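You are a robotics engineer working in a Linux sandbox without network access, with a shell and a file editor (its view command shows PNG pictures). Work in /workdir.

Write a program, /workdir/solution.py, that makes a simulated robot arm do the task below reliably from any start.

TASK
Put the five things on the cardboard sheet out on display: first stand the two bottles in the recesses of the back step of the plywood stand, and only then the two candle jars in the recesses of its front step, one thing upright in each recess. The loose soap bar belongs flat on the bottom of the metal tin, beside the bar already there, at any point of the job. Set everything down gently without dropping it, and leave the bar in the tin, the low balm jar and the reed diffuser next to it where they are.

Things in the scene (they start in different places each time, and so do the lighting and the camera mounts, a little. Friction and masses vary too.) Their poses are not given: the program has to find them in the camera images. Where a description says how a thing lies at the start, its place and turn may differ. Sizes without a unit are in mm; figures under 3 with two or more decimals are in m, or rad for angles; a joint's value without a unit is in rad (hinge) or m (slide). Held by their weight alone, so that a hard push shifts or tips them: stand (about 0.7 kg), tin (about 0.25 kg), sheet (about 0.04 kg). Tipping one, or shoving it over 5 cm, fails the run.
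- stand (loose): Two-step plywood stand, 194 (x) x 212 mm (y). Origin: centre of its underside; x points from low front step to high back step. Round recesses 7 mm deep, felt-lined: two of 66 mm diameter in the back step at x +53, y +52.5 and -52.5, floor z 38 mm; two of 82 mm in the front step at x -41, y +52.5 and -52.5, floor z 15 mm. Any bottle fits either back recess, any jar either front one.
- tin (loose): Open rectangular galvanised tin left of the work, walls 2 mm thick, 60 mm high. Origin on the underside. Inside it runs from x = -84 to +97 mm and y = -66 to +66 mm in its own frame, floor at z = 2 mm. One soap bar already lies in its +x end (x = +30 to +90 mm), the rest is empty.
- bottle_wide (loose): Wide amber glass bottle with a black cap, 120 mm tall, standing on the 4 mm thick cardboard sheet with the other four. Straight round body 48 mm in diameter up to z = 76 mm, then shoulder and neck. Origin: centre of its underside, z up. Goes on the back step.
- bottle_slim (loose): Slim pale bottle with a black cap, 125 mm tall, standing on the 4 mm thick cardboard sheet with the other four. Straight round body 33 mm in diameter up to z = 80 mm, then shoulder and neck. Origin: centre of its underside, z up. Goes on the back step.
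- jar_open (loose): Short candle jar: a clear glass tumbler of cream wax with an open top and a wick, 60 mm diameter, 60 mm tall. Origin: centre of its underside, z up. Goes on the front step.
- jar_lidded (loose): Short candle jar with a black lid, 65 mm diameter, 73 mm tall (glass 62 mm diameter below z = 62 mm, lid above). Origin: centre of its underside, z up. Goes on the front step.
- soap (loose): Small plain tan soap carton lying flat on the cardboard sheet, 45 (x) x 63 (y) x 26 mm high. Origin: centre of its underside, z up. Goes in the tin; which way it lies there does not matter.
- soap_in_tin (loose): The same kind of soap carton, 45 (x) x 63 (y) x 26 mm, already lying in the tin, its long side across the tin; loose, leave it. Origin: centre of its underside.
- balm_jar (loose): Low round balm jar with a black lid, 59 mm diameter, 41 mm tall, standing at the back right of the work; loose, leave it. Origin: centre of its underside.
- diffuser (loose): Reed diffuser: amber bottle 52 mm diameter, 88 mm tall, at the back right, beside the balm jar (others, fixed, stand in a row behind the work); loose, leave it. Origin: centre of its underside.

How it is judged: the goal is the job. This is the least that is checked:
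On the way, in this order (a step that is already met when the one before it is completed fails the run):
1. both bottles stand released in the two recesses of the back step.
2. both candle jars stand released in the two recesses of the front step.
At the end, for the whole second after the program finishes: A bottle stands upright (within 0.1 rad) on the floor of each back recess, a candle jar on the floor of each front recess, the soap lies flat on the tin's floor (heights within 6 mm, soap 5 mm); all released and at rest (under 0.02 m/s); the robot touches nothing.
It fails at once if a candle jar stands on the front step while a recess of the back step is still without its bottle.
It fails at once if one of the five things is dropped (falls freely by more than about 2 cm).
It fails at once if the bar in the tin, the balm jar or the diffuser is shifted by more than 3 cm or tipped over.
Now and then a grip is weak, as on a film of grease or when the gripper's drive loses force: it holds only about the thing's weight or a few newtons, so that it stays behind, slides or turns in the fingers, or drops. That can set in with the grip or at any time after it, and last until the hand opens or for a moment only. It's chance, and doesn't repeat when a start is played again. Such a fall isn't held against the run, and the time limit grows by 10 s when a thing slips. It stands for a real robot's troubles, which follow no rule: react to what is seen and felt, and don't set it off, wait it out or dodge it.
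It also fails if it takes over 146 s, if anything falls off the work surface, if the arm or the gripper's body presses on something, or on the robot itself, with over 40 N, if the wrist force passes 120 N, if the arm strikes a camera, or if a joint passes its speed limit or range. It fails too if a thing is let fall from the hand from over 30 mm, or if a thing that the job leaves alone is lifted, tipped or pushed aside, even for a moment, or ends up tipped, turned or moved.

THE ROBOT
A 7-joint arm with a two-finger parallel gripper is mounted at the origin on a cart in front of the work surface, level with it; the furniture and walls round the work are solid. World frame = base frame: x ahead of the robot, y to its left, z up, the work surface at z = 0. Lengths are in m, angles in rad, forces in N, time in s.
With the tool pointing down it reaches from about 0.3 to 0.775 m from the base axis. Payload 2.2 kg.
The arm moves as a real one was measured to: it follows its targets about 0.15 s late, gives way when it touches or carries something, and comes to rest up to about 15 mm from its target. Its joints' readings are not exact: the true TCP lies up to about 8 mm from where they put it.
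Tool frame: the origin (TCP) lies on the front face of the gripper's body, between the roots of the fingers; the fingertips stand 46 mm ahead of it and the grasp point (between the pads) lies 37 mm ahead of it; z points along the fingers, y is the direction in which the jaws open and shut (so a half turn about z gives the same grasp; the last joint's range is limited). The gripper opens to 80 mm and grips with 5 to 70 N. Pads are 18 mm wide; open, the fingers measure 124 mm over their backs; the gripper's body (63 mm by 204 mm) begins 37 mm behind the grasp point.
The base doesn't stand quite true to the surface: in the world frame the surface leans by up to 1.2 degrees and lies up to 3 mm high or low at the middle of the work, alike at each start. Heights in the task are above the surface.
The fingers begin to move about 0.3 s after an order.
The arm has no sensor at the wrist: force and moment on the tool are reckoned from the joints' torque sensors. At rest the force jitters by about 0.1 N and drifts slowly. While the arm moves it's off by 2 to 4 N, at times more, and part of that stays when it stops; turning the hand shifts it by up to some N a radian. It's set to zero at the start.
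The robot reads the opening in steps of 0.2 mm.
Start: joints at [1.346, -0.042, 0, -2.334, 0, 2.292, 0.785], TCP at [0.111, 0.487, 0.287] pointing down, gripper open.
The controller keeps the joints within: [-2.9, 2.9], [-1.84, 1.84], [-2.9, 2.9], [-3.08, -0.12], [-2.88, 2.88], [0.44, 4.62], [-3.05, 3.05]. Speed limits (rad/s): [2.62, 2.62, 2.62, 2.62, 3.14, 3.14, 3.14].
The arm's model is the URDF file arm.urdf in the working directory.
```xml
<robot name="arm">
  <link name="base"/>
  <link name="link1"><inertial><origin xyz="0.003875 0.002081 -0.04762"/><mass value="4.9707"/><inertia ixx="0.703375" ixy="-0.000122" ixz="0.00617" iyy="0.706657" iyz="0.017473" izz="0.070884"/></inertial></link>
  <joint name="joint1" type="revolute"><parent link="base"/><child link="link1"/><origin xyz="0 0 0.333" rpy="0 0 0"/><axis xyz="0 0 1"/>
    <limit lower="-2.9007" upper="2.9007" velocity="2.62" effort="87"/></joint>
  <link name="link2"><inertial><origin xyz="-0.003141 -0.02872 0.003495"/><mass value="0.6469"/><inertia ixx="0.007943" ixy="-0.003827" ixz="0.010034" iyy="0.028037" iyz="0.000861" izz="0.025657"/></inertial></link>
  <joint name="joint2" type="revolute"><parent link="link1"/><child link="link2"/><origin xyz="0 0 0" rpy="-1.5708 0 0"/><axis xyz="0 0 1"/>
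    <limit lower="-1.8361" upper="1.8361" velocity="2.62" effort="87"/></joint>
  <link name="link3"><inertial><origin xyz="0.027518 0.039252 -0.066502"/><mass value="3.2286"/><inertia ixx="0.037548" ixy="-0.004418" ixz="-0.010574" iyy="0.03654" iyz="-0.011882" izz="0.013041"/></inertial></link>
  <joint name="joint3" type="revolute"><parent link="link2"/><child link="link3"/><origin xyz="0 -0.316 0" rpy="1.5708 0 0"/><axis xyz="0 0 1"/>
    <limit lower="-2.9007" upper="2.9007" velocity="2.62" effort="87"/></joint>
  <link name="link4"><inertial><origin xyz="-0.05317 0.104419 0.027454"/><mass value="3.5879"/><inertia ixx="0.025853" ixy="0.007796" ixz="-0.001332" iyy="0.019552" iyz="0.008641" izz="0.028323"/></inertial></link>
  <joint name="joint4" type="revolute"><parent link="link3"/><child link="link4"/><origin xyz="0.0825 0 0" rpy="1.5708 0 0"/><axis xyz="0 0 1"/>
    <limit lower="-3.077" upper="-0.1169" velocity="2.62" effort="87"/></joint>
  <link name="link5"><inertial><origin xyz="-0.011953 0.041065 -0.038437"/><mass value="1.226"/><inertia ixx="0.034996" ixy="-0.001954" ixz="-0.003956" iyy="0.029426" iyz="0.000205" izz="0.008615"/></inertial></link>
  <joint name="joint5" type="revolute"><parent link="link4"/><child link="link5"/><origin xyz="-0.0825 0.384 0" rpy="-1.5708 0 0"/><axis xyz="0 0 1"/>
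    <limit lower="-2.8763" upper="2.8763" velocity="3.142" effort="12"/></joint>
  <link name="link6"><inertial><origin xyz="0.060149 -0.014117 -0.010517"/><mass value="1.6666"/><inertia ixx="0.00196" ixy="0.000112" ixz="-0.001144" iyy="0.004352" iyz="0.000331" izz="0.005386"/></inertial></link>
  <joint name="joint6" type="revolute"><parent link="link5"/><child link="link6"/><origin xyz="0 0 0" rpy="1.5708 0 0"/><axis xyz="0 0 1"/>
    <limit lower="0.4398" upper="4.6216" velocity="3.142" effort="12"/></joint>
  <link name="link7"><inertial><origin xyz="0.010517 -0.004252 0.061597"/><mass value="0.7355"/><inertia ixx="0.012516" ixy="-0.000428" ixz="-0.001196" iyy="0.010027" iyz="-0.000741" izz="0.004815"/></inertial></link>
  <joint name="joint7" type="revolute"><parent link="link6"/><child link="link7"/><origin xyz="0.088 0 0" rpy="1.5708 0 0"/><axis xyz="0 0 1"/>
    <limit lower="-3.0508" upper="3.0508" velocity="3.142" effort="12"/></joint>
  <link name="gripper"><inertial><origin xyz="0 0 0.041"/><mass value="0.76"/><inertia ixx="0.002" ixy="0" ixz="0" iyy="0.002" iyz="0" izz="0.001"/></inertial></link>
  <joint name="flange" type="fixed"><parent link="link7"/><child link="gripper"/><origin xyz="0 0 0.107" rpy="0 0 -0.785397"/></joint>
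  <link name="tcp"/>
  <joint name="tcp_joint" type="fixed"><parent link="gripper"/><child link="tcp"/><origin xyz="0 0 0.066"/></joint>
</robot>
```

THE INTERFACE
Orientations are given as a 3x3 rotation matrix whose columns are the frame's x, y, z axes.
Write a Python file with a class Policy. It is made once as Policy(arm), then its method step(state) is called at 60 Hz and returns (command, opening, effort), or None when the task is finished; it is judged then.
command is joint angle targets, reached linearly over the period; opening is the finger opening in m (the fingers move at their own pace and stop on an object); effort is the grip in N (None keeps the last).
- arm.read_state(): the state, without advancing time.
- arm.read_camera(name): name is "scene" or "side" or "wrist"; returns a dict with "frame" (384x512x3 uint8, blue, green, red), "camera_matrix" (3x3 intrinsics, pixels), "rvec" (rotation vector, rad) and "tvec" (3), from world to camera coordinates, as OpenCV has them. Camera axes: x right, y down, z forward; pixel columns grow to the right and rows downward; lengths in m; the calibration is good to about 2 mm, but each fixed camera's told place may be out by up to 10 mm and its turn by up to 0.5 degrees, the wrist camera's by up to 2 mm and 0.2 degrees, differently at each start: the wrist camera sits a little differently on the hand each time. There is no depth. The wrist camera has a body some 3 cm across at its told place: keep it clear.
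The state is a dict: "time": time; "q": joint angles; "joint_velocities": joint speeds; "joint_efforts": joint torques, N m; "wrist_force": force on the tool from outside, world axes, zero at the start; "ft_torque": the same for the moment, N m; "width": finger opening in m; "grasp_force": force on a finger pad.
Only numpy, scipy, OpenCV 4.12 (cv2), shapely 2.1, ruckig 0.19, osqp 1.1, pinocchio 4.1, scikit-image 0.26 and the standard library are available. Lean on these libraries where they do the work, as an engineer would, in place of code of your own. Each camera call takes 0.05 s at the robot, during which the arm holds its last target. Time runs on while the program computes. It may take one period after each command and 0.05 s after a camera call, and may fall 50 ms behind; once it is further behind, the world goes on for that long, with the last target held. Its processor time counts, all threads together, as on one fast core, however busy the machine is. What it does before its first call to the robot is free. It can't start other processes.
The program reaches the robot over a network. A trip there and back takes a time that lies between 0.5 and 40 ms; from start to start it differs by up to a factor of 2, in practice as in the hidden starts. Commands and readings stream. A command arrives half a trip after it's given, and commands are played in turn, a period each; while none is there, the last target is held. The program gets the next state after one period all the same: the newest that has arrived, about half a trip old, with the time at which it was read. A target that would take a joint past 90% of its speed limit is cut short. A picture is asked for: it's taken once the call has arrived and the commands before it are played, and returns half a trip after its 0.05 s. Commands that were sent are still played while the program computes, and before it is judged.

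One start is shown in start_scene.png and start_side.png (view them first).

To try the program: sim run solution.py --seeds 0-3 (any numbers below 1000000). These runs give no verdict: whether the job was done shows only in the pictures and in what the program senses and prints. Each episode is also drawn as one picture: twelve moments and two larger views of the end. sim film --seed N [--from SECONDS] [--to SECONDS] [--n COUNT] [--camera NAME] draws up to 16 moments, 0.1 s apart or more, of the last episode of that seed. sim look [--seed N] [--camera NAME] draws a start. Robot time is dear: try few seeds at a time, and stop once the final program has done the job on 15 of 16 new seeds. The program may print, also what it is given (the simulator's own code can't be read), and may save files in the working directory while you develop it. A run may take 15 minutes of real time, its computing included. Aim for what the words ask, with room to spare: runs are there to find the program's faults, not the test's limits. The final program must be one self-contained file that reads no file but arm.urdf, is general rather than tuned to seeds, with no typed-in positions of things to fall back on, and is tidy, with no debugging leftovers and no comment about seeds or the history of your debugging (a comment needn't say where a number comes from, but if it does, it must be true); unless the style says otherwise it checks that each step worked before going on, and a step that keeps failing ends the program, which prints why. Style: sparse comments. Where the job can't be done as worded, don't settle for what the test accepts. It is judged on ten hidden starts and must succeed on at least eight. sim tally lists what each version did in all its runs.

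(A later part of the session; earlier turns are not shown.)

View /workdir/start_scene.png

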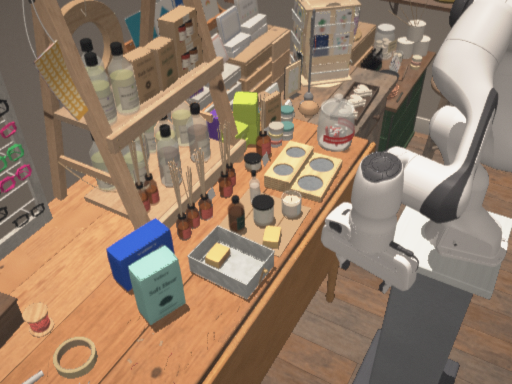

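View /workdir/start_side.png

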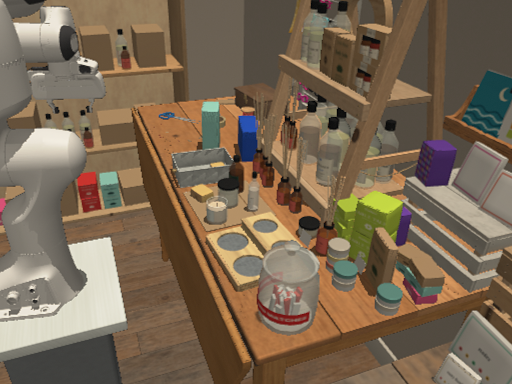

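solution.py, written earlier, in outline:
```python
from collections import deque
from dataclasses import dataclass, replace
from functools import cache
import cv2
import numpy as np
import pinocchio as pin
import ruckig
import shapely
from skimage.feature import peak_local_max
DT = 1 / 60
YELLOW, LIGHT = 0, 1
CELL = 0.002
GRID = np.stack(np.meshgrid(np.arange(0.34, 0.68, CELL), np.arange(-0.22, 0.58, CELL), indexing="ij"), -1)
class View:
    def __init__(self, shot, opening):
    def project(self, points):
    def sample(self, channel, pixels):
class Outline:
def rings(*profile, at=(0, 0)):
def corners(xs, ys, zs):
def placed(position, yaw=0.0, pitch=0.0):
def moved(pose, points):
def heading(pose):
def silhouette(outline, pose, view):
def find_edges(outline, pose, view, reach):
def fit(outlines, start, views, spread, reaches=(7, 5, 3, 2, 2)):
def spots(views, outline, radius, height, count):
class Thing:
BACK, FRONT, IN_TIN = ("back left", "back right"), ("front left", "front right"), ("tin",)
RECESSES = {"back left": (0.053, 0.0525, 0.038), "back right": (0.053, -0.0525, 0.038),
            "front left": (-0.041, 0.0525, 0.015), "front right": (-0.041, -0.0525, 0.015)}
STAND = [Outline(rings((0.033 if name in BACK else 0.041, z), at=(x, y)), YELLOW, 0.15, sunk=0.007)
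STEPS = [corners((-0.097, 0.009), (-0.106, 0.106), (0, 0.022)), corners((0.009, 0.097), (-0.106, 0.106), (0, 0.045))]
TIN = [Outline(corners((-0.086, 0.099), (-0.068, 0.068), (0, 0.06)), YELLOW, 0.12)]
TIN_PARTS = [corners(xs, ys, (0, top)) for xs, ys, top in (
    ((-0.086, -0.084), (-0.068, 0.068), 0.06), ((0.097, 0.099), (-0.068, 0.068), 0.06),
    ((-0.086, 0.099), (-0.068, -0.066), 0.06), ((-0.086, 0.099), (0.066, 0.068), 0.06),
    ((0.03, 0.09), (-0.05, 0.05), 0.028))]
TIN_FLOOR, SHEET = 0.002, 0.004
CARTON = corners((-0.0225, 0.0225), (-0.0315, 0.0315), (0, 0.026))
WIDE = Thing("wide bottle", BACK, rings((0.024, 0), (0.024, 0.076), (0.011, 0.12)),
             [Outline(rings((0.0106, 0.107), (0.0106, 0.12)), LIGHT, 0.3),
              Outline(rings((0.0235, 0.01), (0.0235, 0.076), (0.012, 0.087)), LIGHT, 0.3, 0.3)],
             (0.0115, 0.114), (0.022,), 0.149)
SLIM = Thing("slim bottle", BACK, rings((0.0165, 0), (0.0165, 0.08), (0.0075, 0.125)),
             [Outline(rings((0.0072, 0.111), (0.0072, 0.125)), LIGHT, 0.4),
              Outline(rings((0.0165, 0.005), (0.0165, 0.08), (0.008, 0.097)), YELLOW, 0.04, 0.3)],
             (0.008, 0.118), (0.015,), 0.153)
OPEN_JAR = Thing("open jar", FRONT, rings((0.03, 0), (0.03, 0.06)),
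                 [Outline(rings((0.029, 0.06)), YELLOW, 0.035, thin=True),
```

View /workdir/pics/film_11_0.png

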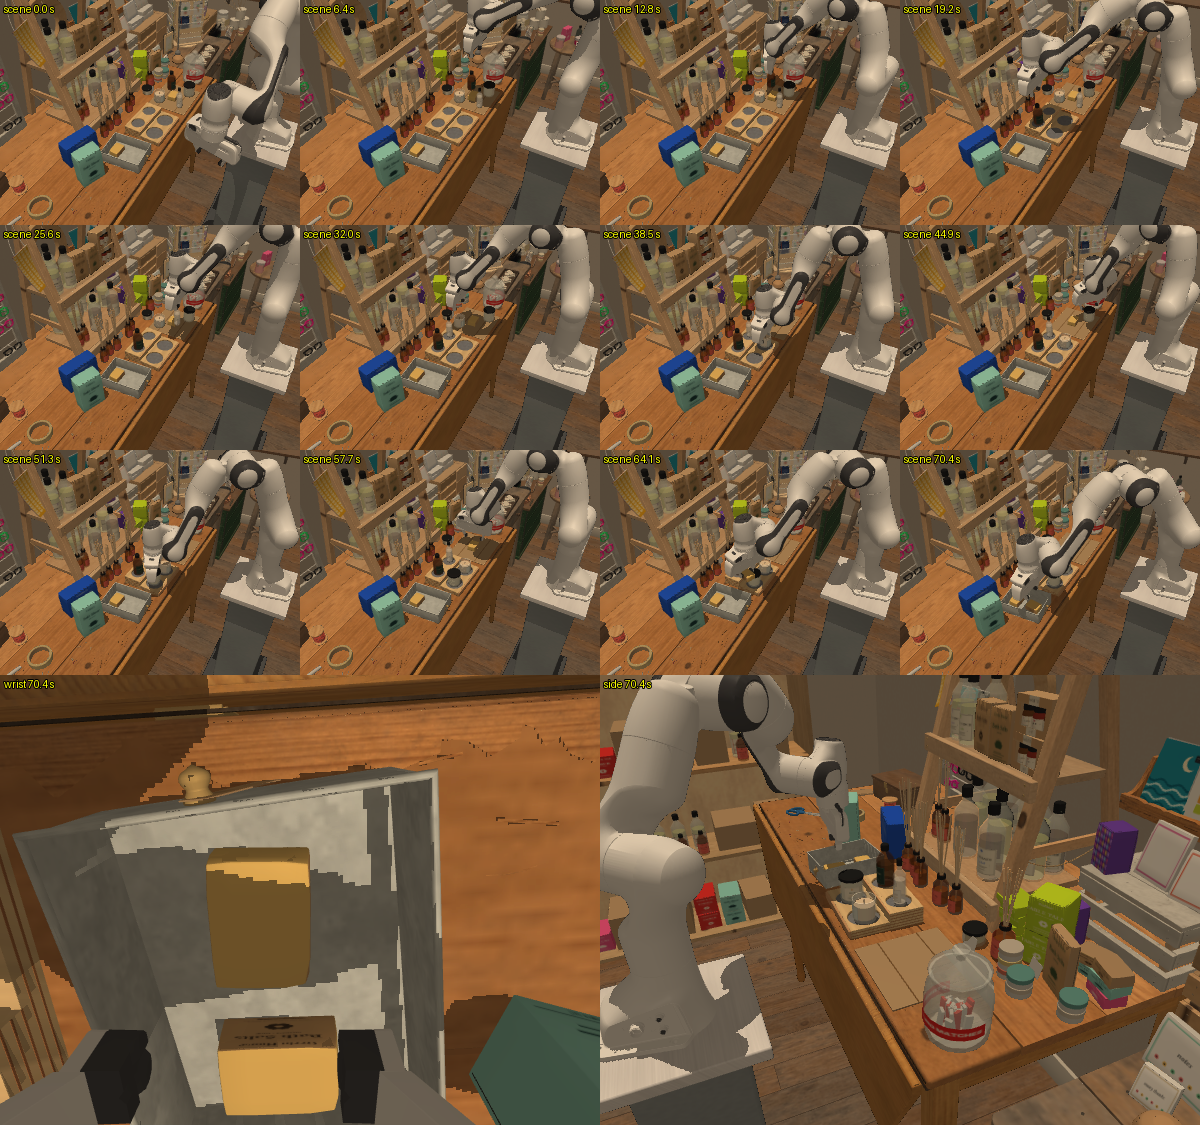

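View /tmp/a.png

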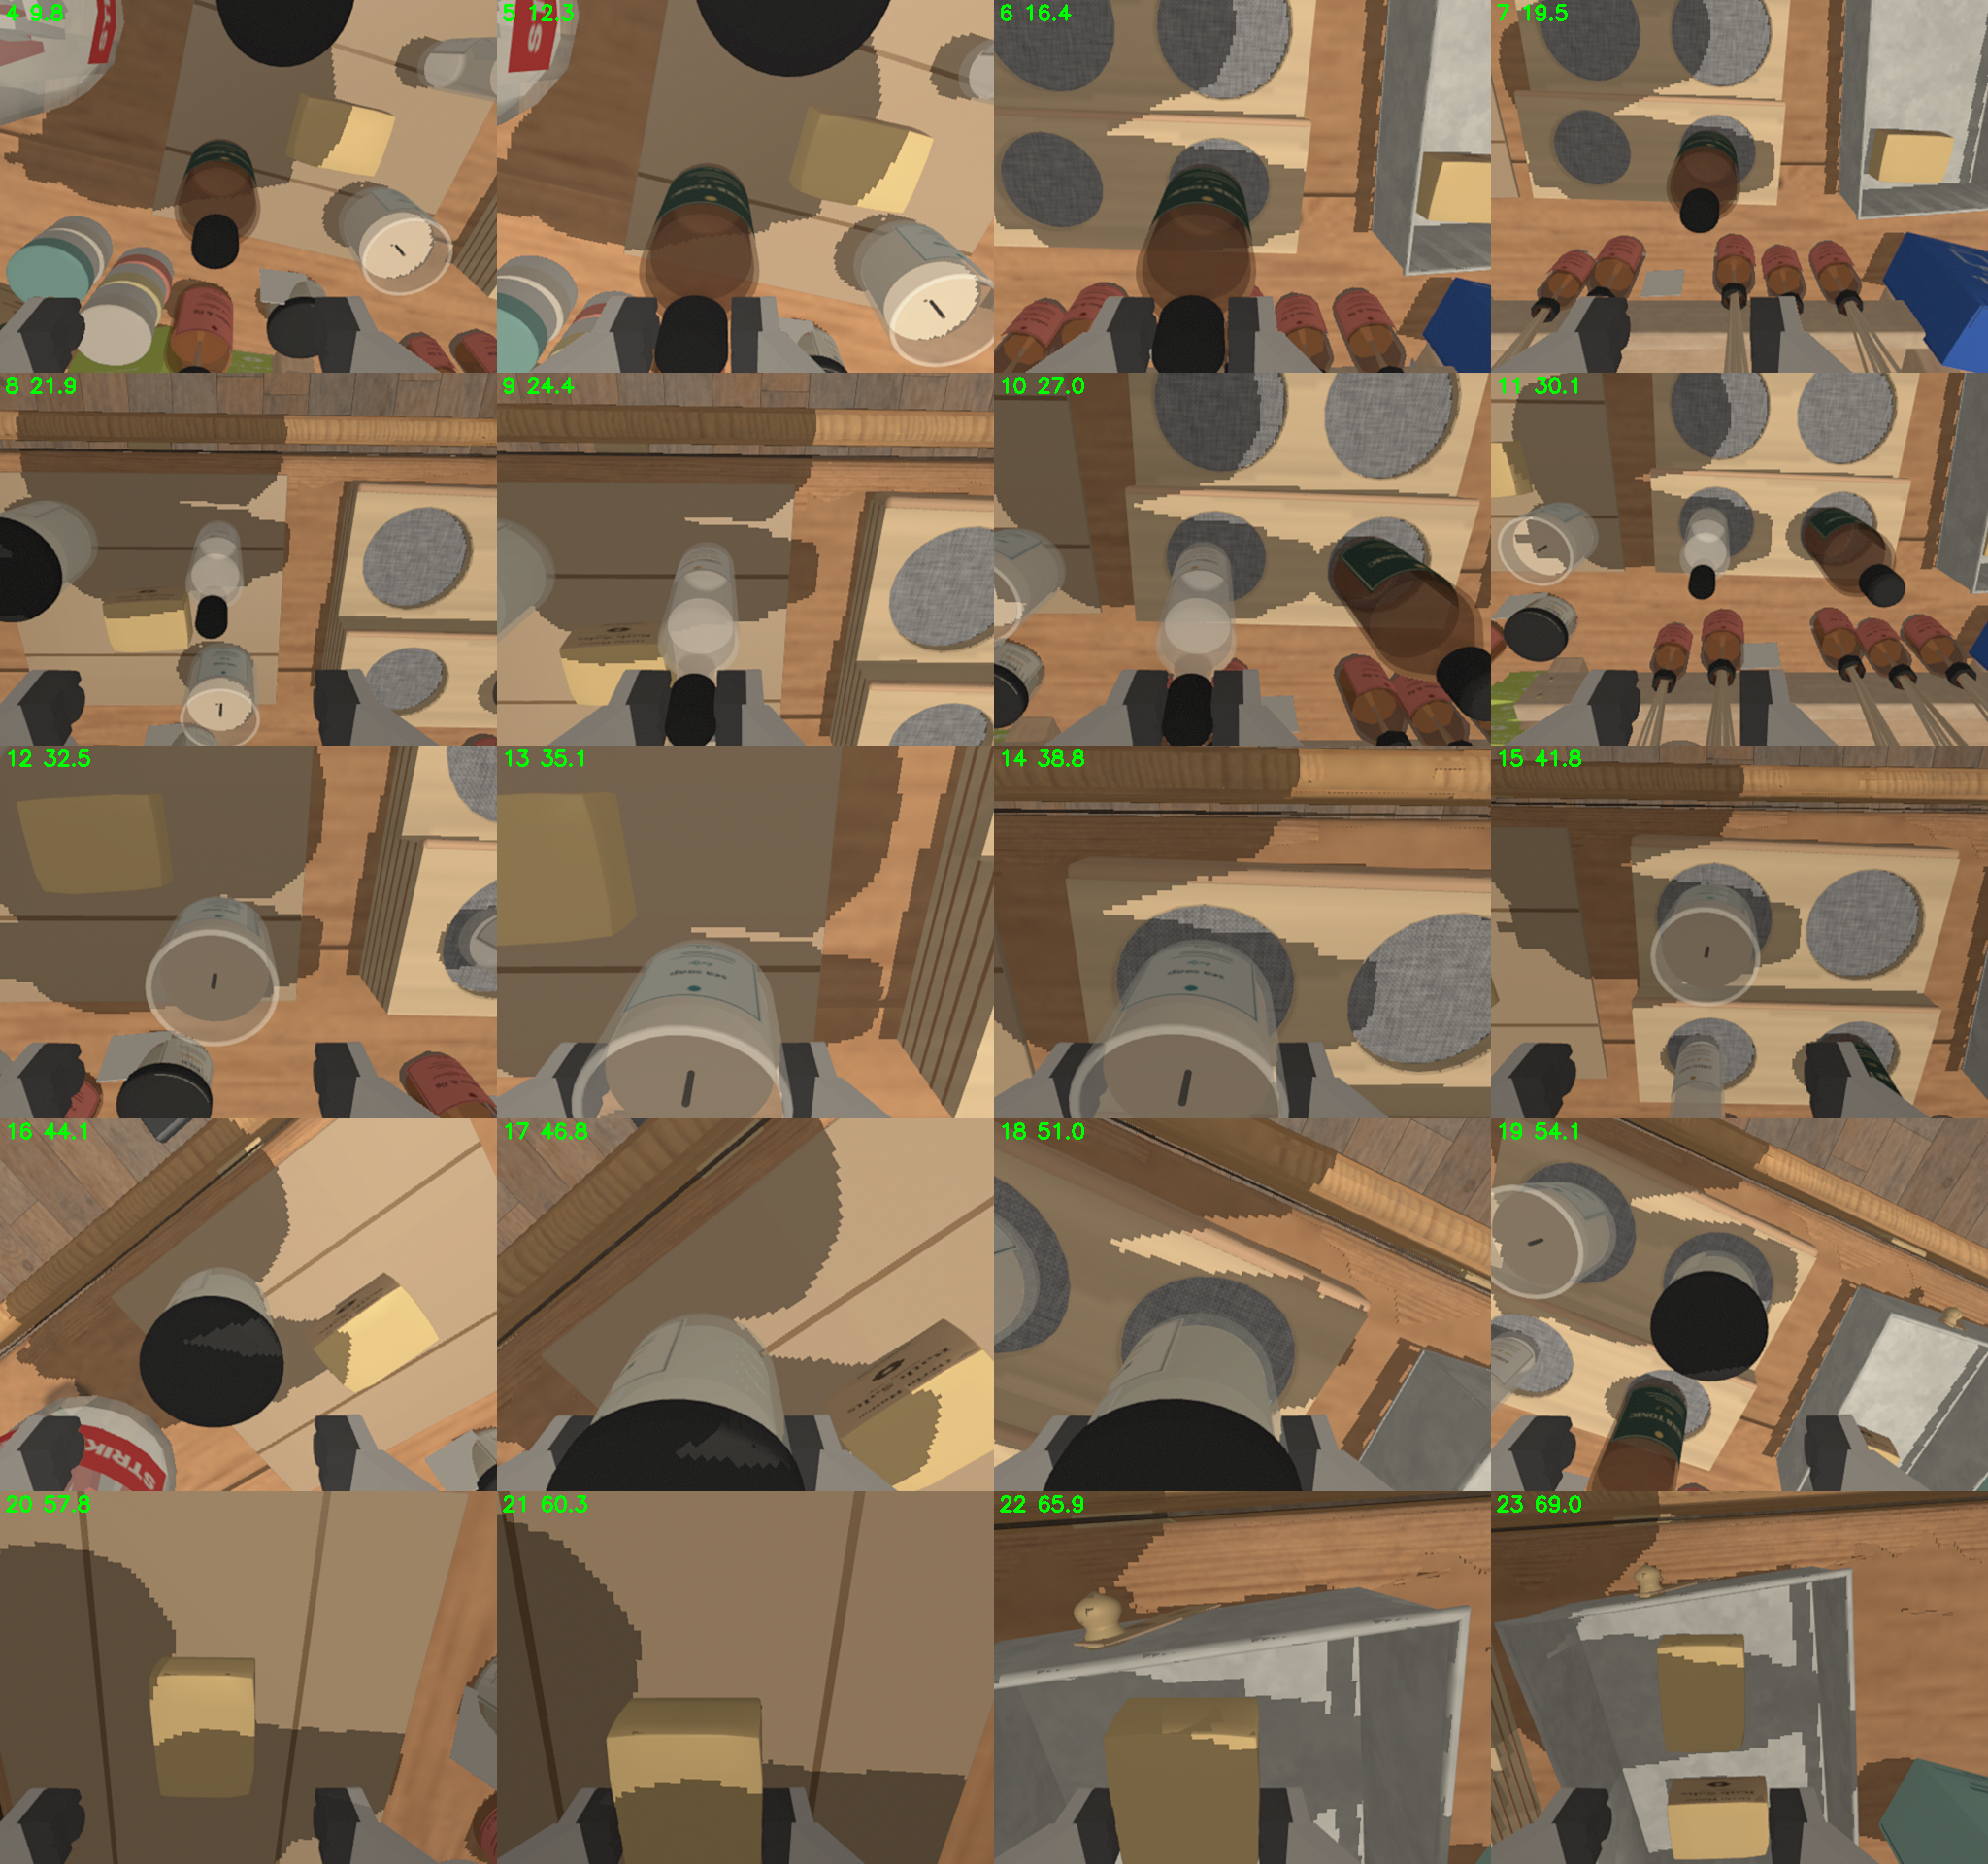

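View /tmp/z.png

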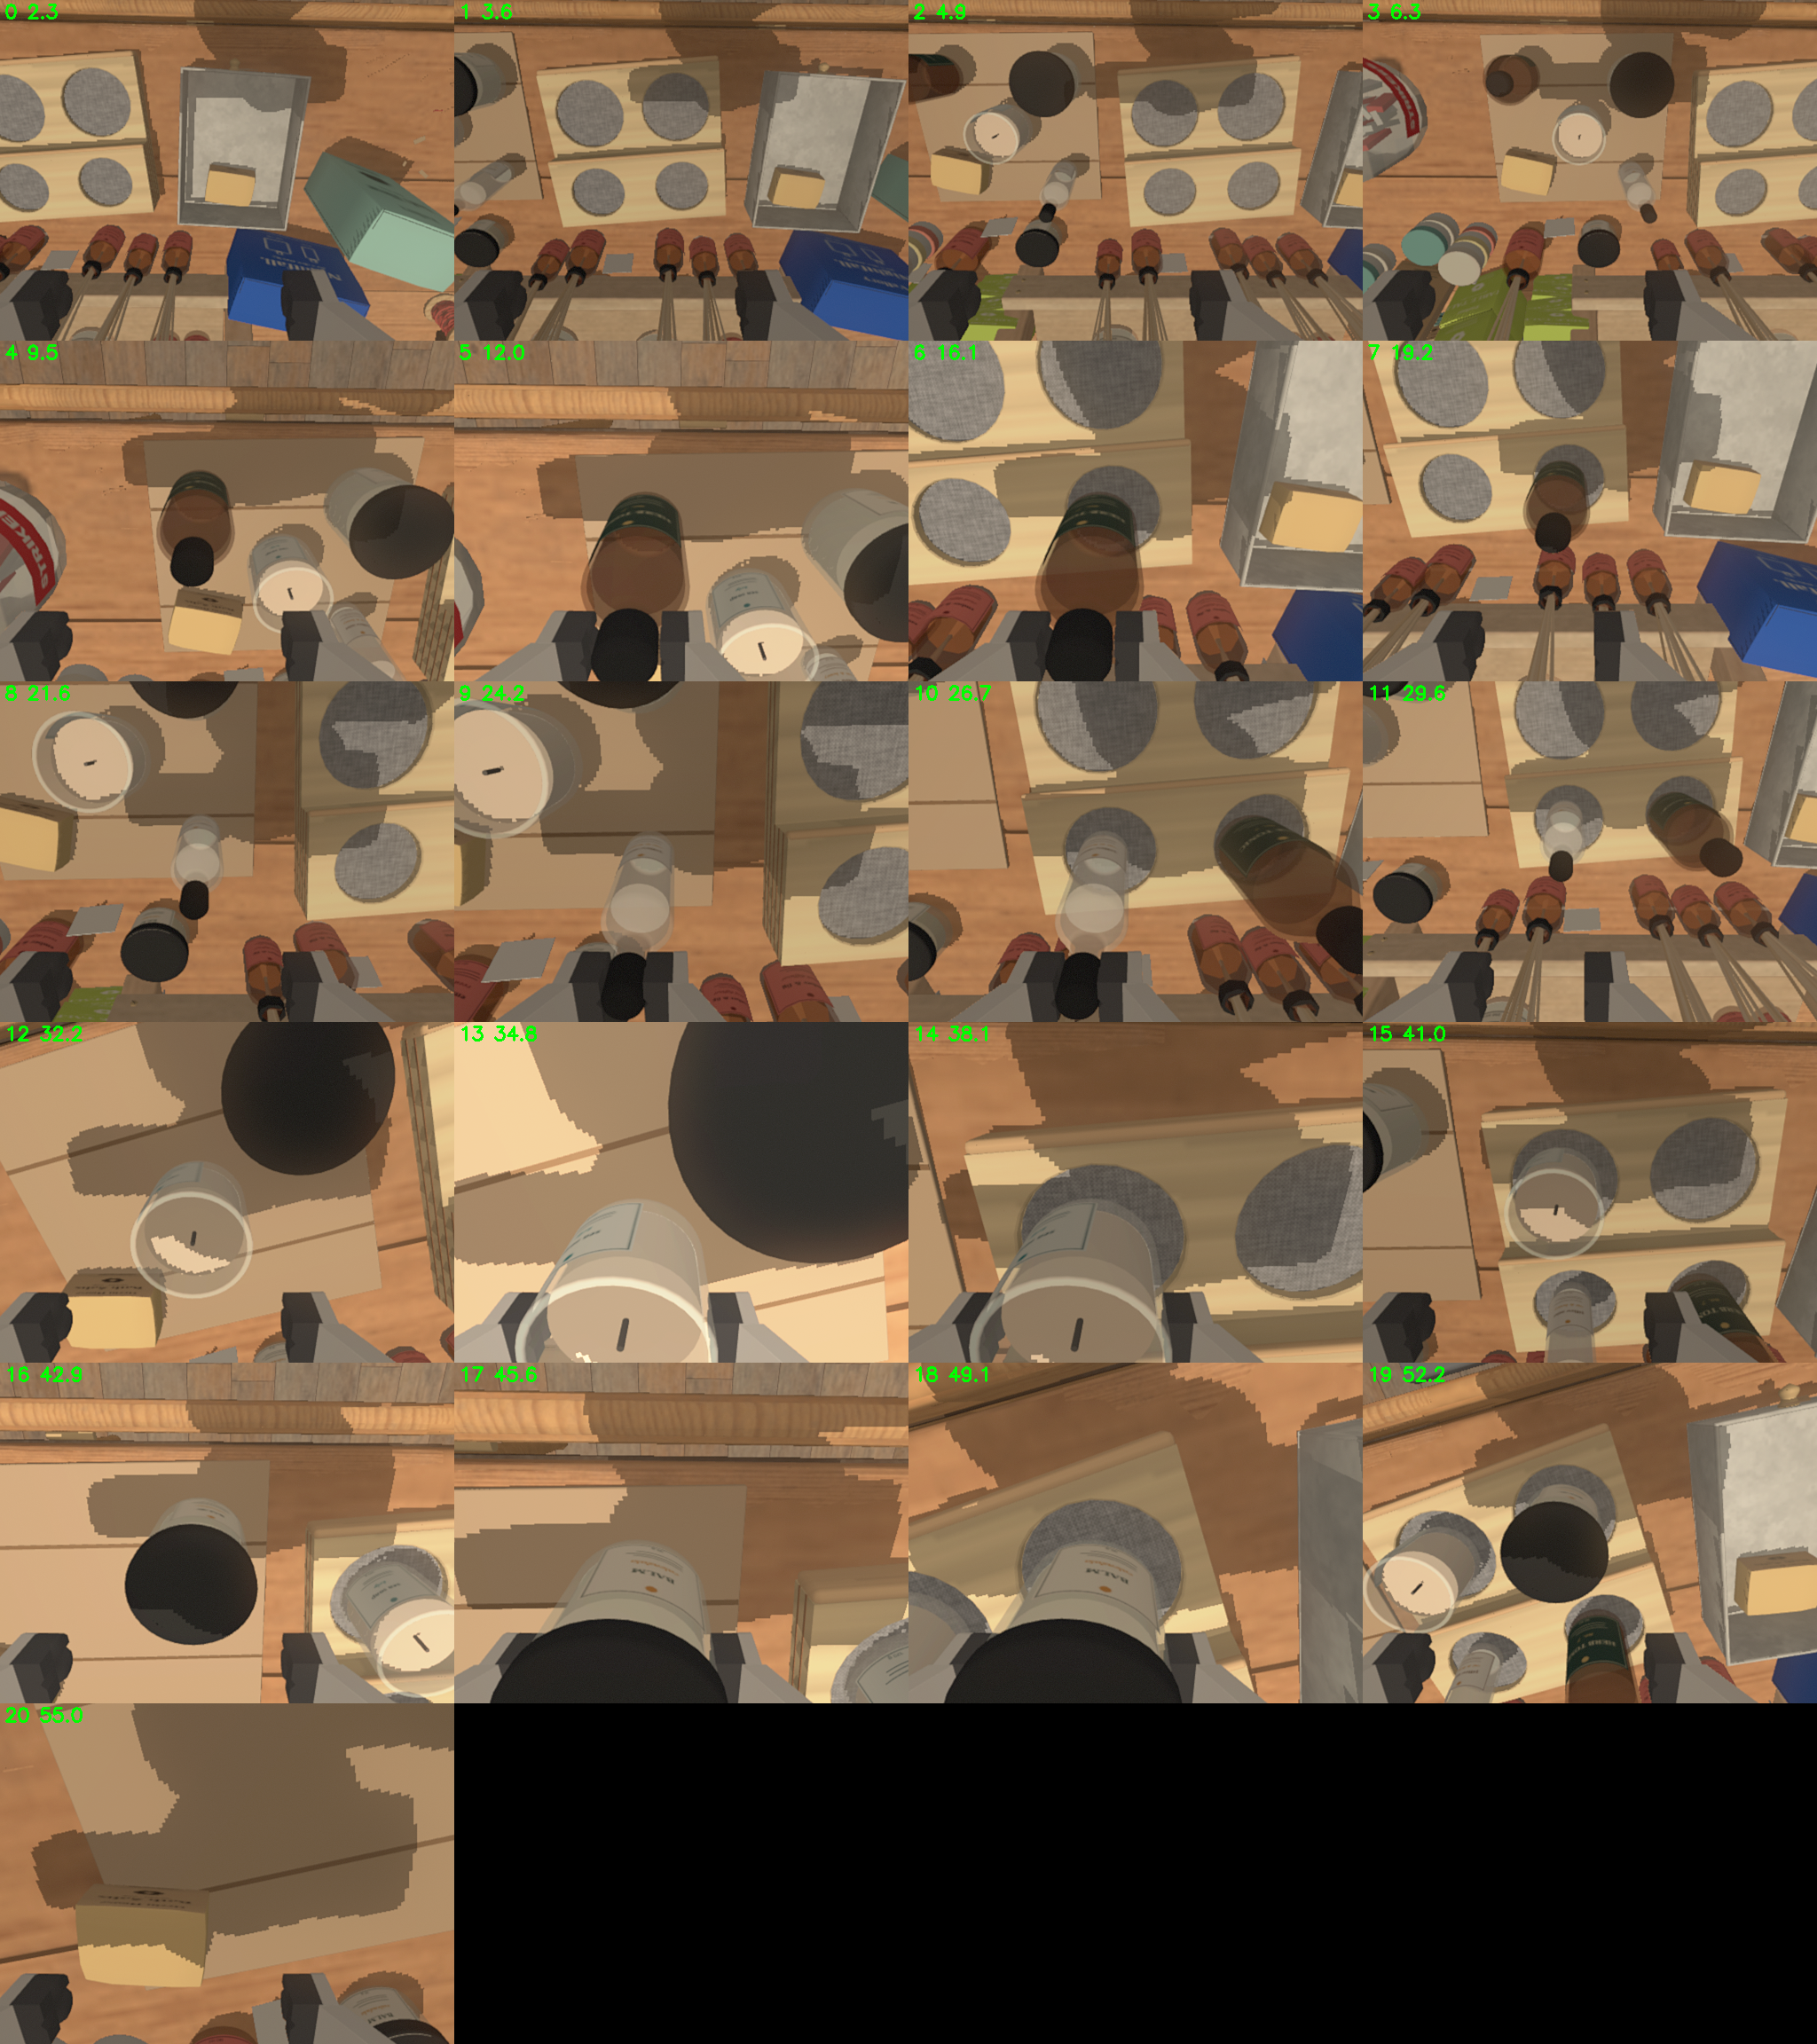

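```bash
cd /workdir; cat > dev/lg.py <<'E'
import sys,pickle,numpy as np
np.set_printoptions(linewidth=200,suppress=True,precision=1)
sh,log=pickle.load(open(sys.argv[1],'rb')); a,b,k=float(sys.argv[2]),float(sys.argv[3]),int(sys.argv[4])
for st,p,op,t in [l for l in log if a<=l[0]['time']<=b][::k]: print(f"{st['time']:.2f}",p[:3]*1000,f'{p[3]:.2f} {p[4]:.2f}',(t-p[:3])*1000,st['wrist_force'],f"{op*1000:.0f} w {st['width']*1000:.1f} F {st['grasp_force']:.1f}")
E
python3 dev/lg.py data/r_15004_1737.pkl 23 29 6;python3 dev/lg.py data/r_15004_1737.pkl 52 56 15; sim film --seed 1 --from 20 --to 56 --n 16 --camera side
```

```text
23.00 [560.3  50.4 157.5] 3.14 0.00 [-0.2 -0.4  1.5] [-0.8  8.2  0.1] 40 w 39.9 F 0.0
23.10 [560.3  50.4 157.5] 3.14 0.00 [-0.1 -0.4 -0.5] [-0.1  9.3  1.2] 40 w 39.9 F 0.0
23.20 [560.3  50.4 157.5] 3.14 0.00 [-0.1 -0.4 -0.5] [0.1 9.3 1.4] 0 w 39.9 F 0.0
23.30 [560.3  50.4 157.5] 3.14 0.00 [-0.1 -0.4 -0.6] [0.2 9.1 1.5] 0 w 39.9 F 0.0
23.40 [560.3  50.4 157.5] 3.14 0.00 [-0.1 -0.4 -0.5] [0.1 8.9 1.2] 0 w 39.9 F 0.0
23.50 [560.3  50.4 157.5] 3.14 0.00 [-0.1 -0.4 -0.5] [0.1 9.1 1.3] 0 w 39.9 F 0.0
23.60 [560.3  50.4 157.5] 3.14 0.00 [-0.1 -0.4 -0.5] [0.3 9.1 1.3] 0 w 33.7 F 0.0
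23.70 [560.3  50.4 157.5] 3.14 0.00 [-0.1 -0.4 -0.5] [0.4 9.2 1.3] 0 w 24.3 F 0.0
23.80 [560.3  50.4 157.5] 3.14 0.00 [-0.1 -0.4 -0.6] [0.3 8.9 0.3] 0 w 16.3 F 38.1
23.90 [560.3  50.4 157.5] 3.14 0.00 [-0.2 -0.4 -0.6] [0.7 8.7 0.5] 0 w 16.1 F 38.1
24.00 [560.3  50.4 157.5] 3.14 0.00 [ 1.3 -0.2  1.4] [1.9 7.7 1.8] 0 w 15.0 F 38.9
24.10 [560.3  50.4 157.5] 3.14 0.00 [ 1.6 -0.3  2. ] [-0.1  7.7  2.3] 0 w 14.5 F 39.6
24.27 [560.3  50.4 157.5] 3.14 0.00 [ 1.6 -0.3  2. ] [-0.4  8.1  2.9] 0 w 14.5 F 39.7
24.37 [560.3  50.4 159.5] 3.14 0.00 [ 1.6 -0.3  0. ] [-0.4  8.2  2.9] 0 w 14.5 F 39.7
24.47 [560.3  50.4 167.8] 3.14 0.00 [ 1.7 -0.3 -8. ] [-0.7  7.8 -1.7] 0 w 14.5 F 39.2
24.57 [560.3  50.4 181.9] 3.14 0.00 [  1.4  -0.3 -17.7] [ 0.8  8.3 -2.7] 0 w 14.5 F 39.2
24.67 [560.3  50.4 197. ] 3.14 0.00 [  1.   -0.3 -20. ] [ 0.8  8.4 -1.9] 0 w 14.5 F 39.2
24.77 [560.3  50.4 208. ] 3.14 0.00 [  0.3  -0.4 -14.8] [ 0.7  7.7 -1.2] 0 w 14.5 F 39.2
24.87 [560.3  50.4 211.9] 3.14 0.00 [ 0.2 -0.4 -5. ] [1.3 6.9 0.4] 0 w 14.5 F 39.2
24.97 [560.3  50.4 212.2] 3.14 0.00 [ 0.3 -0.4  0.5] [ 0.9  8.5 -1.5] 0 w 14.5 F 39.2
25.07 [560.5  51.7 212.2] 3.14 0.00 [ 0.  -1.6  0.8] [ 1.1  8.  -2. ] 0 w 14.5 F 39.2
25.17 [561.3  58.8 212.2] 3.14 0.00 [-0.8 -7.7  0.8] [ 1.5  7.3 -0.8] 0 w 14.5 F 39.2
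25.27 [563.   74.  212.2] 3.14 0.00 [ -2.8 -16.8   1. ] [ 0.4  5.9 -0.8] 0 w 14.5 F 39.2
25.37 [565.2  93.5 212.2] 3.14 0.00 [ -3.8 -21.2   0.9] [ 0.4  6.3 -2.2] 0 w 14.5 F 39.2
25.47 [567.5 113.5 212.2] 3.14 0.00 [ -3.4 -21.1   0.1] [ 0.7  8.2 -0.8] 0 w 14.5 F 39.2
25.57 [569.8 133.5 212.2] 3.14 0.00 [ -2.8 -21.   -0.6] [ 0.6  7.8 -0.5] 0 w 14.5 F 39.2
25.67 [572.1 153.3 212.2] 3.14 0.00 [ -2.5 -21.3  -1. ] [ 1.9  7.7 -0.6] 0 w 14.5 F 39.2
25.77 [574.1 170.5 212.2] 3.14 0.00 [ -2.  -18.8  -0.9] [ 0.3  7.7 -0.6] 0 w 14.5 F 39.2
25.87 [575.2 180.4 212.2] 3.14 0.00 [ -1.1 -10.7  -0.7] [ 0.3  8.2 -1. ] 0 w 14.5 F 39.2
25.97 [575.5 183.1 212.2] 3.14 0.00 [-0.  -1.9 -0.7] [ 2.4  8.  -0.7] 0 w 14.5 F 39.2
26.07 [575.5 183.2 212.1] 3.14 0.00 [ 0.4  1.6 -0.7] [ 1.2  6.4 -1.2] 0 w 14.5 F 39.2
26.17 [575.5 183.2 209.6] 3.14 0.00 [0.3 1.6 1.7] [ 0.4  6.1 -1.2] 0 w 14.5 F 39.2
26.27 [575.5 183.2 204.8] 3.14 0.00 [0.1 1.4 5. ] [1.2 6.6 0.1] 0 w 14.5 F 39.2
26.37 [575.5 183.2 202.3] 3.14 0.00 [-0.1  0.9  2.7] [ 0.9  8.2 -0.6] 0 w 14.5 F 39.2
26.47 [575.5 183.2 202.2] 3.14 0.00 [-0.4  0.4 -1.2] [ 0.5  7.3 -1.2] 0 w 14.5 F 39.2
26.57 [575.5 183.2 202.2] 3.14 0.00 [-0.6  0.  -1.8] [ 0.8  7.4 -0.8] 0 w 14.5 F 39.2
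26.67 [575.5 183.2 202.2] 3.14 0.00 [-0.4 -0.1 -1.7] [ 0.9  7.3 -0.4] 0 w 14.5 F 39.2
26.83 [575.5 183.2 201.7] 3.14 0.00 [-0.1 -0.1 -1.1] [ 0.7  7.4 -0.1] 0 w 14.5 F 39.2
26.93 [575.5 183.2 199.8] 3.14 0.00 [-0.2 -0.2  0.7] [ 0.9  7.3 -0.4] 0 w 14.5 F 39.2
27.03 [575.5 183.2 197.8] 3.14 0.00 [-0.6 -0.3  1.8] [ 0.8  8.1 -0.3] 0 w 14.5 F 39.2
27.13 [575.5 183.2 195.8] 3.14 0.00 [-0.8 -0.4  2.2] [ 1.1  6.9 -0.5] 0 w 14.5 F 39.2
27.23 [575.5 183.2 193.8] 3.14 0.00 [-0.8 -0.4  2.1] [ 1.   7.4 -0.9] 0 w 14.5 F 39.2
27.33 [575.5 183.2 191.8] 3.14 0.00 [-0.8 -0.4  1.8] [ 0.9  7.7 -0.7] 0 w 14.5 F 39.2
27.43 [575.5 183.2 189.8] 3.14 0.00 [-0.4 -0.2  2.4] [0.3 8.4 1.6] 0 w 14.5 F 39.4
27.53 [575.5 183.2 189.2] 3.14 0.00 [-0.3 -0.3  3. ] [-0.2  8.   2.6] 0 w 14.5 F 39.6
27.63 [575.5 183.2 189.2] 3.14 0.00 [-0.3 -0.3  3. ] [-0.   8.   2.3] 0 w 14.5 F 39.6
27.73 [575.5 183.2 189.3] 3.14 0.00 [-0.3 -0.3  2.9] [-0.1  8.   3. ] 0 w 14.5 F 39.6
27.83 [575.5 183.2 190.7] 3.14 0.00 [-0.3 -0.3  1.5] [-0.   8.   3.1] 0 w 14.5 F 39.6
27.93 [575.5 183.2 191.2] 3.14 0.00 [-0.3 -0.3  1. ] [-0.   8.1  3. ] 0 w 14.5 F 39.6
28.03 [575.5 183.2 191.2] 3.14 0.00 [-0.3 -0.3  1. ] [0.1 8.1 2.9] 35 w 14.5 F 39.6
28.13 [575.5 183.2 191.2] 3.14 0.00 [-0.3 -0.3  1. ] [0.1 8.  2.2] 35 w 14.5 F 39.6
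28.23 [575.5 183.2 191.2] 3.14 0.00 [-0.3 -0.3  1. ] [0.2 7.9 2.1] 35 w 14.5 F 39.6
28.33 [575.5 183.2 191.2] 3.14 0.00 [-0.3 -0.3  1.2] [1.2 8.1 0. ] 35 w 17.9 F 0.0
28.43 [575.5 183.2 191.2] 3.14 0.00 [-0.3 -0.3  1.2] [ 0.7  7.5 -0.1] 35 w 26.9 F 0.0
28.53 [575.5 183.2 191.2] 3.14 0.00 [-0.3 -0.3  1.1] [ 0.7  7.5 -0. ] 35 w 33.7 F 0.0
28.63 [575.5 183.2 193.2] 3.14 0.00 [-0.3 -0.3 -0.8] [0.8 7.6 0.1] 35 w 34.9 F 0.0
28.73 [575.5 183.2 201.6] 3.14 0.00 [-0.2 -0.3 -8.8] [ 0.8  7.8 -1.4] 35 w 35.0 F 0.0
28.83 [575.5 183.2 217.9] 3.14 0.00 [  0.4  -0.1 -18.8] [-0.1  8.6 -3.2] 35 w 35.0 F 0.0
28.93 [575.5 183.2 237.6] 3.14 0.00 [  1.2   0.2 -22.9] [ 0.7  8.5 -2.2] 35 w 35.0 F 0.0
52.00 [473.4 280.1 202.9] 2.88 0.00 [0.8 0.8 2.1] [ 1.3  6.5 -0.5] 80 w 80.0 F 0.0
52.25 [473.4 280.1 202.9] 2.88 0.00 [0.7 0.7 2.5] [ 1.6  6.4 -0.9] 80 w 80.0 F 0.0
52.57 [476.9 264.8 202.9] 2.88 0.00 [-2.6 12.9  1.3] [1.5 7.8 1.1] 80 w 80.0 F 0.0
52.82 [492.1 198.7 202.9] 2.89 0.00 [-7.6 34.8 -1.6] [ 0.8  8.3 -0.5] 80 w 80.0 F 0.0
53.07 [512.2 111.3 202.9] 2.90 0.00 [-9.2 38.1 -0.5] [ 1.   7.6 -0.2] 80 w 80.0 F 0.0
53.32 [532.3  23.8 202.9] 2.92 0.00 [-11.4  38.8   0. ] [-0.4  7.1 -0.2] 80 w 80.0 F 0.0
53.57 [550.9 -56.9 202.9] 2.93 0.00 [-7.8 33.5  0.8] [1.6 6.7 0.1] 80 w 80.0 F 0.0
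53.82 [558.8 -91.4 202.9] 2.93 0.00 [-1.8  7.9 -0.4] [2.  7.  0.7] 80 w 80.0 F 0.0
54.07 [559.1 -92.8 201.5] 2.93 0.00 [-0.2 -1.3  1. ] [ 1.3  8.1 -0. ] 80 w 80.0 F 0.0
54.32 [559.1 -92.8 169.7] 2.93 0.00 [-0.8 -1.1 20.3] [2.  6.7 3. ] 80 w 80.0 F 0.0
54.57 [559.1 -92.8 125.2] 2.93 0.00 [-2.1  0.  16.6] [0.8 5.9 0.1] 80 w 80.0 F 0.0
54.82 [559.1 -92.8 116.9] 2.93 0.00 [-1.9  1.9 -0.6] [ 1.5  7.1 -0.4] 80 w 80.0 F 0.0
picture: /workdir/pics/part_0_1.png
```

View /workdir/pics/part_0_1.png

```bash
cd /workdir; python3 dev/lg.py data/r_15004_1737.pkl 32 37 6; python3 -c "
import sys; sys.path.insert(0,'.')
from solution import *
import pickle
sh,log=pickle.load(open('data/r_15004_1737.pkl','rb'))
for i in (2,3,4,5,8,12,20):
  v=View(sh[i],.08); print(i,max([fit(SOAP.outlines,placed([.56+a,-.093+b,.005]),[v],(.03,.03,.002,0,0,.4),(20,15,10,7,5,3,2,2)) for a in (-.02,0,.02) for b in (-.02,0,.02)],key=lambda r:r[1]))
"
```

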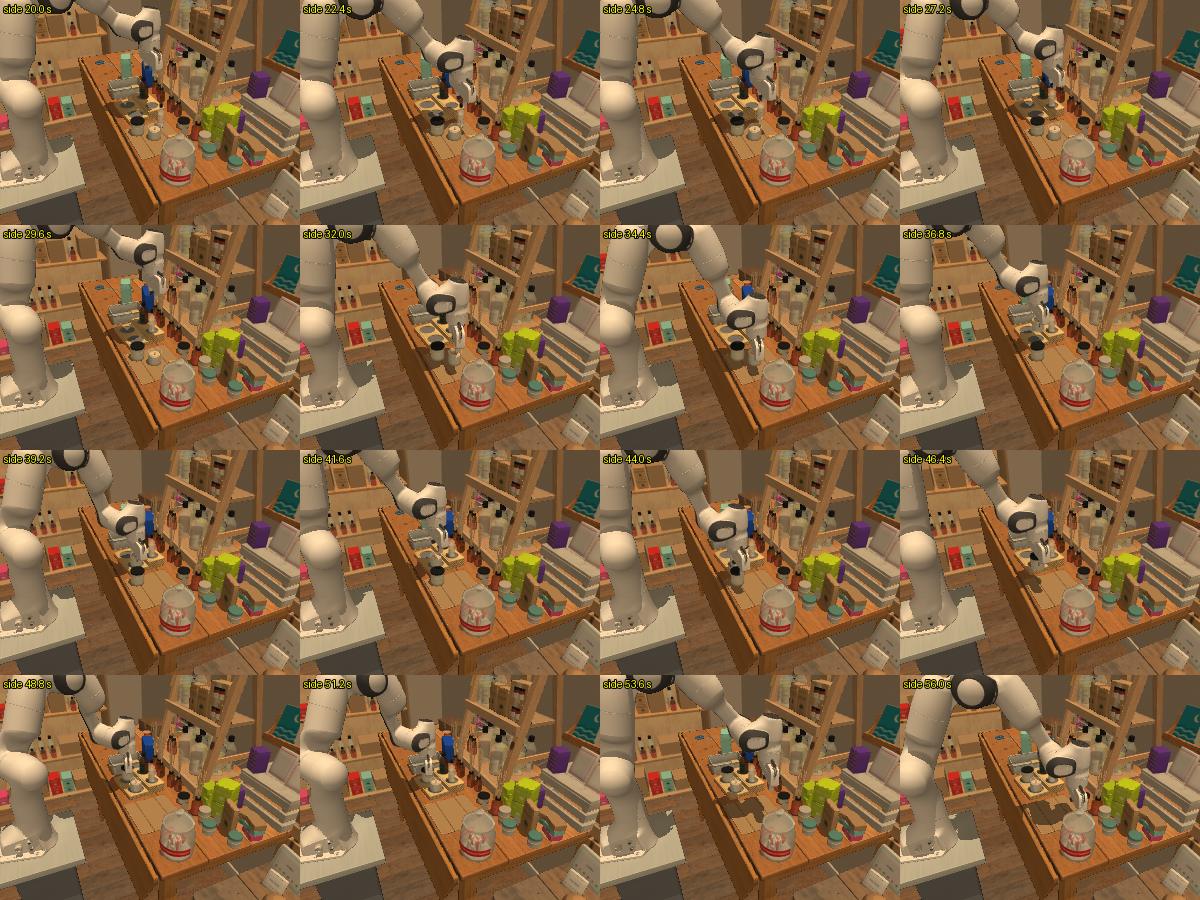

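```text
32.01 [500.3 -22.7 152.4] 2.88 0.00 [-0.5 -0.2 -1.3] [2.1 7.9 0.6] 80 w 80.0 F 0.0
32.11 [500.3 -22.7 152.4] 2.88 0.00 [-0.5 -0.1 -1.3] [1.8 7.6 0.1] 80 w 80.0 F 0.0
32.27 [500.3 -22.7 152.3] 2.88 0.00 [-0.4  0.7 -1.2] [1.6 6.8 0.4] 80 w 80.0 F 0.0
32.38 [500.2 -22.6 149.6] 2.88 0.00 [-0.3  0.9  1.5] [1.4 7.3 0.5] 80 w 80.0 F 0.0
32.48 [500.  -22.4 141.5] 2.88 0.00 [-0.2  0.7  8.6] [1.2 7.1 1.8] 80 w 80.0 F 0.0
32.58 [499.7 -22.  131.9] 2.88 0.00 [-0.1  0.4 12. ] [1.2 6.7 0.7] 80 w 80.0 F 0.0
32.67 [499.5 -21.8 125.6] 2.88 0.00 [-0.3  0.3  8.4] [2.  6.9 1.1] 80 w 80.0 F 0.0
32.77 [499.4 -21.8 124.4] 2.88 0.00 [-0.7  0.6  1.7] [ 0.7  7.5 -0.7] 80 w 80.0 F 0.0
32.88 [499.4 -21.8 124.4] 2.88 0.00 [-0.9  0.8 -0.7] [1.6 7.  0.1] 80 w 80.0 F 0.0
32.98 [499.4 -21.8 124.4] 2.88 0.00 [-0.9  0.7 -0.8] [1.7 7.  0.5] 80 w 80.0 F 0.0
33.08 [499.4 -21.8 123.9] 2.88 0.00 [-0.8  0.7 -0.2] [1.4 7.  0.4] 80 w 80.0 F 0.0
33.17 [499.4 -21.8 119.4] 2.88 0.00 [-0.6  0.7  4.4] [1.4 6.9 1. ] 80 w 80.0 F 0.0
33.27 [499.4 -21.8 110.2] 2.88 0.00 [-0.6  0.7 10.7] [1.3 7.  1.7] 80 w 80.0 F 0.0
33.38 [499.4 -21.8 100.2] 2.88 0.00 [-0.6  0.6 12.4] [1.6 6.  1. ] 80 w 80.0 F 0.0
33.48 [499.4 -21.8  91.8] 2.88 0.00 [-0.5  0.4 10.5] [0.9 7.4 0.4] 80 w 80.0 F 0.0
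33.58 [499.4 -21.8  88.7] 2.88 0.00 [-0.3  0.2  4.2] [ 1.4  6.8 -0.2] 80 w 80.0 F 0.0
33.67 [499.4 -21.8  88.6] 2.88 0.00 [ 0.1  0.1 -0.2] [ 1.6  6.6 -0.5] 80 w 80.0 F 0.0
33.77 [499.4 -21.8  88.6] 2.88 0.00 [ 0.3  0.  -0.6] [2.  6.9 0.3] 80 w 80.0 F 0.0
33.88 [499.4 -21.8  88.6] 2.88 0.00 [ 0.3  0.  -0.6] [1.6 6.8 0.1] 0 w 80.0 F 0.0
33.98 [499.4 -21.8  88.6] 2.88 0.00 [ 0.4  0.  -0.5] [1.6 6.7 0.1] 0 w 80.0 F 0.0
34.08 [499.4 -21.8  88.6] 2.88 0.00 [ 0.3  0.  -0.6] [1.6 6.7 0.1] 0 w 80.0 F 0.0
34.17 [499.4 -21.8  88.6] 2.88 0.00 [ 0.3  0.  -0.5] [1.7 6.8 0.1] 0 w 77.8 F 0.0
34.27 [499.4 -21.8  88.6] 2.88 0.00 [ 0.4  0.1 -0.6] [1.6 6.7 0.2] 0 w 69.1 F 0.0
34.38 [499.4 -21.8  88.6] 2.88 0.00 [ 0.4  0.1 -0.5] [1.4 6.  0.7] 0 w 59.3 F 1.2
34.48 [499.4 -21.8  88.6] 2.88 0.00 [ 0.4  0.  -0.5] [1.3 6.8 0.8] 0 w 58.7 F 40.0
34.58 [499.4 -21.8  88.6] 2.88 0.00 [ 0.4  0.  -0.5] [1.3 6.8 0.9] 0 w 58.7 F 40.0
34.67 [499.4 -21.8  88.6] 2.88 0.00 [ 0.4  0.  -0.5] [1.3 6.8 0.9] 0 w 58.7 F 40.0
34.77 [499.4 -21.8  88.6] 2.88 0.00 [ 0.4  0.  -0.5] [1.3 6.8 0.8] 0 w 58.7 F 40.0
34.94 [499.4 -21.8  89.4] 2.88 0.00 [ 0.4  0.  -1.3] [1.4 6.7 0.7] 0 w 58.7 F 40.0
35.04 [499.4 -21.8  95.2] 2.88 0.00 [ 0.5  0.  -7.1] [ 1.5  6.7 -2.4] 0 w 58.7 F 40.0
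35.14 [499.4 -21.8 109.2] 2.88 0.00 [  1.5  -0.  -18.1] [ 0.9  7.6 -4.3] 0 w 58.7 F 40.0
35.24 [499.4 -21.8 128.4] 2.88 0.00 [  3.3  -0.1 -25. ] [ 0.9  6.6 -5.1] 0 w 58.7 F 40.0
35.34 [499.4 -21.8 147.8] 2.88 0.00 [  4.4  -0.2 -25.1] [ 1.   6.7 -4.4] 0 w 58.7 F 40.0
35.44 [499.4 -21.8 162.9] 2.88 0.00 [  4.1  -0.2 -19.2] [ 1.3  6.8 -2.4] 0 w 58.7 F 40.0
35.54 [499.4 -21.8 169.8] 2.88 0.00 [ 3.  -0.2 -8.9] [ 1.5  7.2 -2.3] 0 w 58.7 F 40.0
35.64 [499.4 -21.8 171.1] 2.88 0.00 [ 1.7 -0.1 -1.4] [ 2.1  7.  -1.8] 0 w 58.7 F 40.0
35.74 [499.4 -21.3 171.1] 2.88 0.00 [ 1.  -0.6  0.1] [ 1.4  7.2 -2.6] 0 w 58.7 F 40.0
35.84 [499.  -16.7 171.1] 2.89 0.00 [ 1.  -5.2 -0.3] [ 1.4  7.6 -2.5] 0 w 58.7 F 40.0
35.94 [497.9  -3.9 171.1] 2.90 0.00 [  1.8 -15.2  -0.6] [ 2.1  5.1 -1.9] 0 w 58.7 F 40.0
36.04 [496.3  14.7 171.1] 2.93 0.00 [  2.4 -22.1  -1.1] [ 1.4  4.5 -1.9] 0 w 58.7 F 40.0
36.14 [494.5  34.7 171.1] 2.95 0.00 [  2.1 -22.7  -1.7] [ 1.6  6.3 -2.1] 0 w 58.7 F 40.0
36.24 [492.8  54.7 171.1] 2.98 0.00 [  1.6 -21.9  -2.1] [ 0.6  7.5 -3.3] 0 w 58.7 F 40.0
36.34 [491.   74.7 171.1] 3.01 0.00 [  1.3 -22.   -2.3] [ 2.2  6.5 -2.9] 0 w 58.7 F 40.0
36.44 [489.3  94.7 171.1] 3.03 0.00 [  0.6 -22.5  -2.3] [ 1.   6.5 -2.7] 0 w 58.7 F 40.0
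36.54 [487.5 114.7 171.1] 3.06 0.00 [ -0.1 -22.9  -1.6] [ 0.9  7.8 -3.5] 0 w 58.7 F 40.0
36.64 [485.8 134.7 171.1] 3.09 0.00 [  0.7 -22.7   0.1] [ 0.6  6.1 -2.9] 0 w 58.7 F 40.0
36.74 [484.1 153.9 171.1] 3.11 0.00 [  1.6 -21.6   0.5] [ 0.7  7.1 -2.8] 0 w 58.7 F 40.0
36.84 [482.9 168.3 171.1] 3.13 0.00 [  1.7 -16.3  -0.3] [-0.2  6.7 -2.7] 0 w 58.7 F 40.0
36.94 [482.3 174.5 171.1] 3.14 0.00 [ 1.  -6.7 -1.1] [ 1.   8.6 -2.5] 0 w 58.7 F 40.0
2 (SE3(array([[ 9.75858566e-01,  2.18403432e-01, -3.39590755e-12,  5.58415534e-01],[-2.18403432e-01,  9.75858566e-01,  1.60094235e-12, -9.32585411e-02],[ 3.66357678e-12, -8.20615447e-13,  1.00000000e+00,  4.79429787e-03],[ 0.00000000e+00,  0.00000000e+00,  0.00000000e+00,  1.00000000e+00]])), np.float64(0.6582923789301597))
3 (SE3(array([[ 9.72203169e-01,  2.34138845e-01, -7.25460984e-13,  5.59567662e-01],[-2.34138845e-01,  9.72203169e-01,  2.64448467e-12, -9.22192264e-02],[ 1.32447205e-12, -2.40111778e-12,  1.00000000e+00,  4.85736239e-03],[ 0.00000000e+00,  0.00000000e+00,  0.00000000e+00,  1.00000000e+00]])), np.float64(0.7614451610723337))
4 (SE3(array([[ 9.75502992e-01,  2.19986163e-01,  1.04684929e-13,  5.62385871e-01],[-2.19986163e-01,  9.75502992e-01, -5.19767775e-13, -9.25974715e-02],[-2.16462180e-13,  4.84005784e-13,  1.00000000e+00,  5.47197532e-03],[ 0.00000000e+00,  0.00000000e+00,  0.00000000e+00,  1.00000000e+00]])), np.float64(0.6275076848130879))
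5 (SE3(array([[ 9.99906170e-01,  1.36985960e-02,  1.43536254e-12,  5.44290971e-01],[-1.36985960e-02,  9.99906170e-01,  3.69110350e-13, -1.18523984e-01],[-1.43017157e-12, -3.88738168e-13,  1.00000000e+00,  5.09944437e-03],[ 0.00000000e+00,  0.00000000e+00,  0.00000000e+00,  1.00000000e+00]])), np.float64(0.34490652743210654))
8 (SE3(array([[ 9.79882855e-01,  1.99573522e-01, -1.45321698e-13,  5.59870953e-01],[-1.99573522e-01,  9.79882855e-01,  1.35625916e-12, -1.00572370e-01],[ 4.13071659e-13, -1.29997274e-12,  1.00000000e+00,  5.09896703e-03],[ 0.00000000e+00,  0.00000000e+00,  0.00000000e+00,  1.00000000e+00]])), np.float64(0.49948893837707486))
12 (SE3(array([[ 9.62740143e-01,  2.70428211e-01, -5.34161672e-12,  5.62712853e-01],[-2.70428211e-01,  9.62740143e-01,  2.54397785e-12, -1.05590899e-01],[ 5.83055223e-12, -1.00466575e-12,  1.00000000e+00,  5.56914739e-03],[ 0.00000000e+00,  0.00000000e+00,  0.00000000e+00,  1.00000000e+00]])), np.float64(0.5208061205949136))
20 (SE3(array([[ 9.57346791e-01,  2.88941380e-01,  4.13892506e-13,  5.75666562e-01],[-2.88941380e-01,  9.57346791e-01, -2.84634167e-12, -1.21197422e-01],[-1.21866455e-12,  2.60534539e-12,  1.00000000e+00,  5.07324061e-03],[ 0.00000000e+00,  0.00000000e+00,  0.00000000e+00,  1.00000000e+00]])), np.float64(0.4692918463729016))
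```

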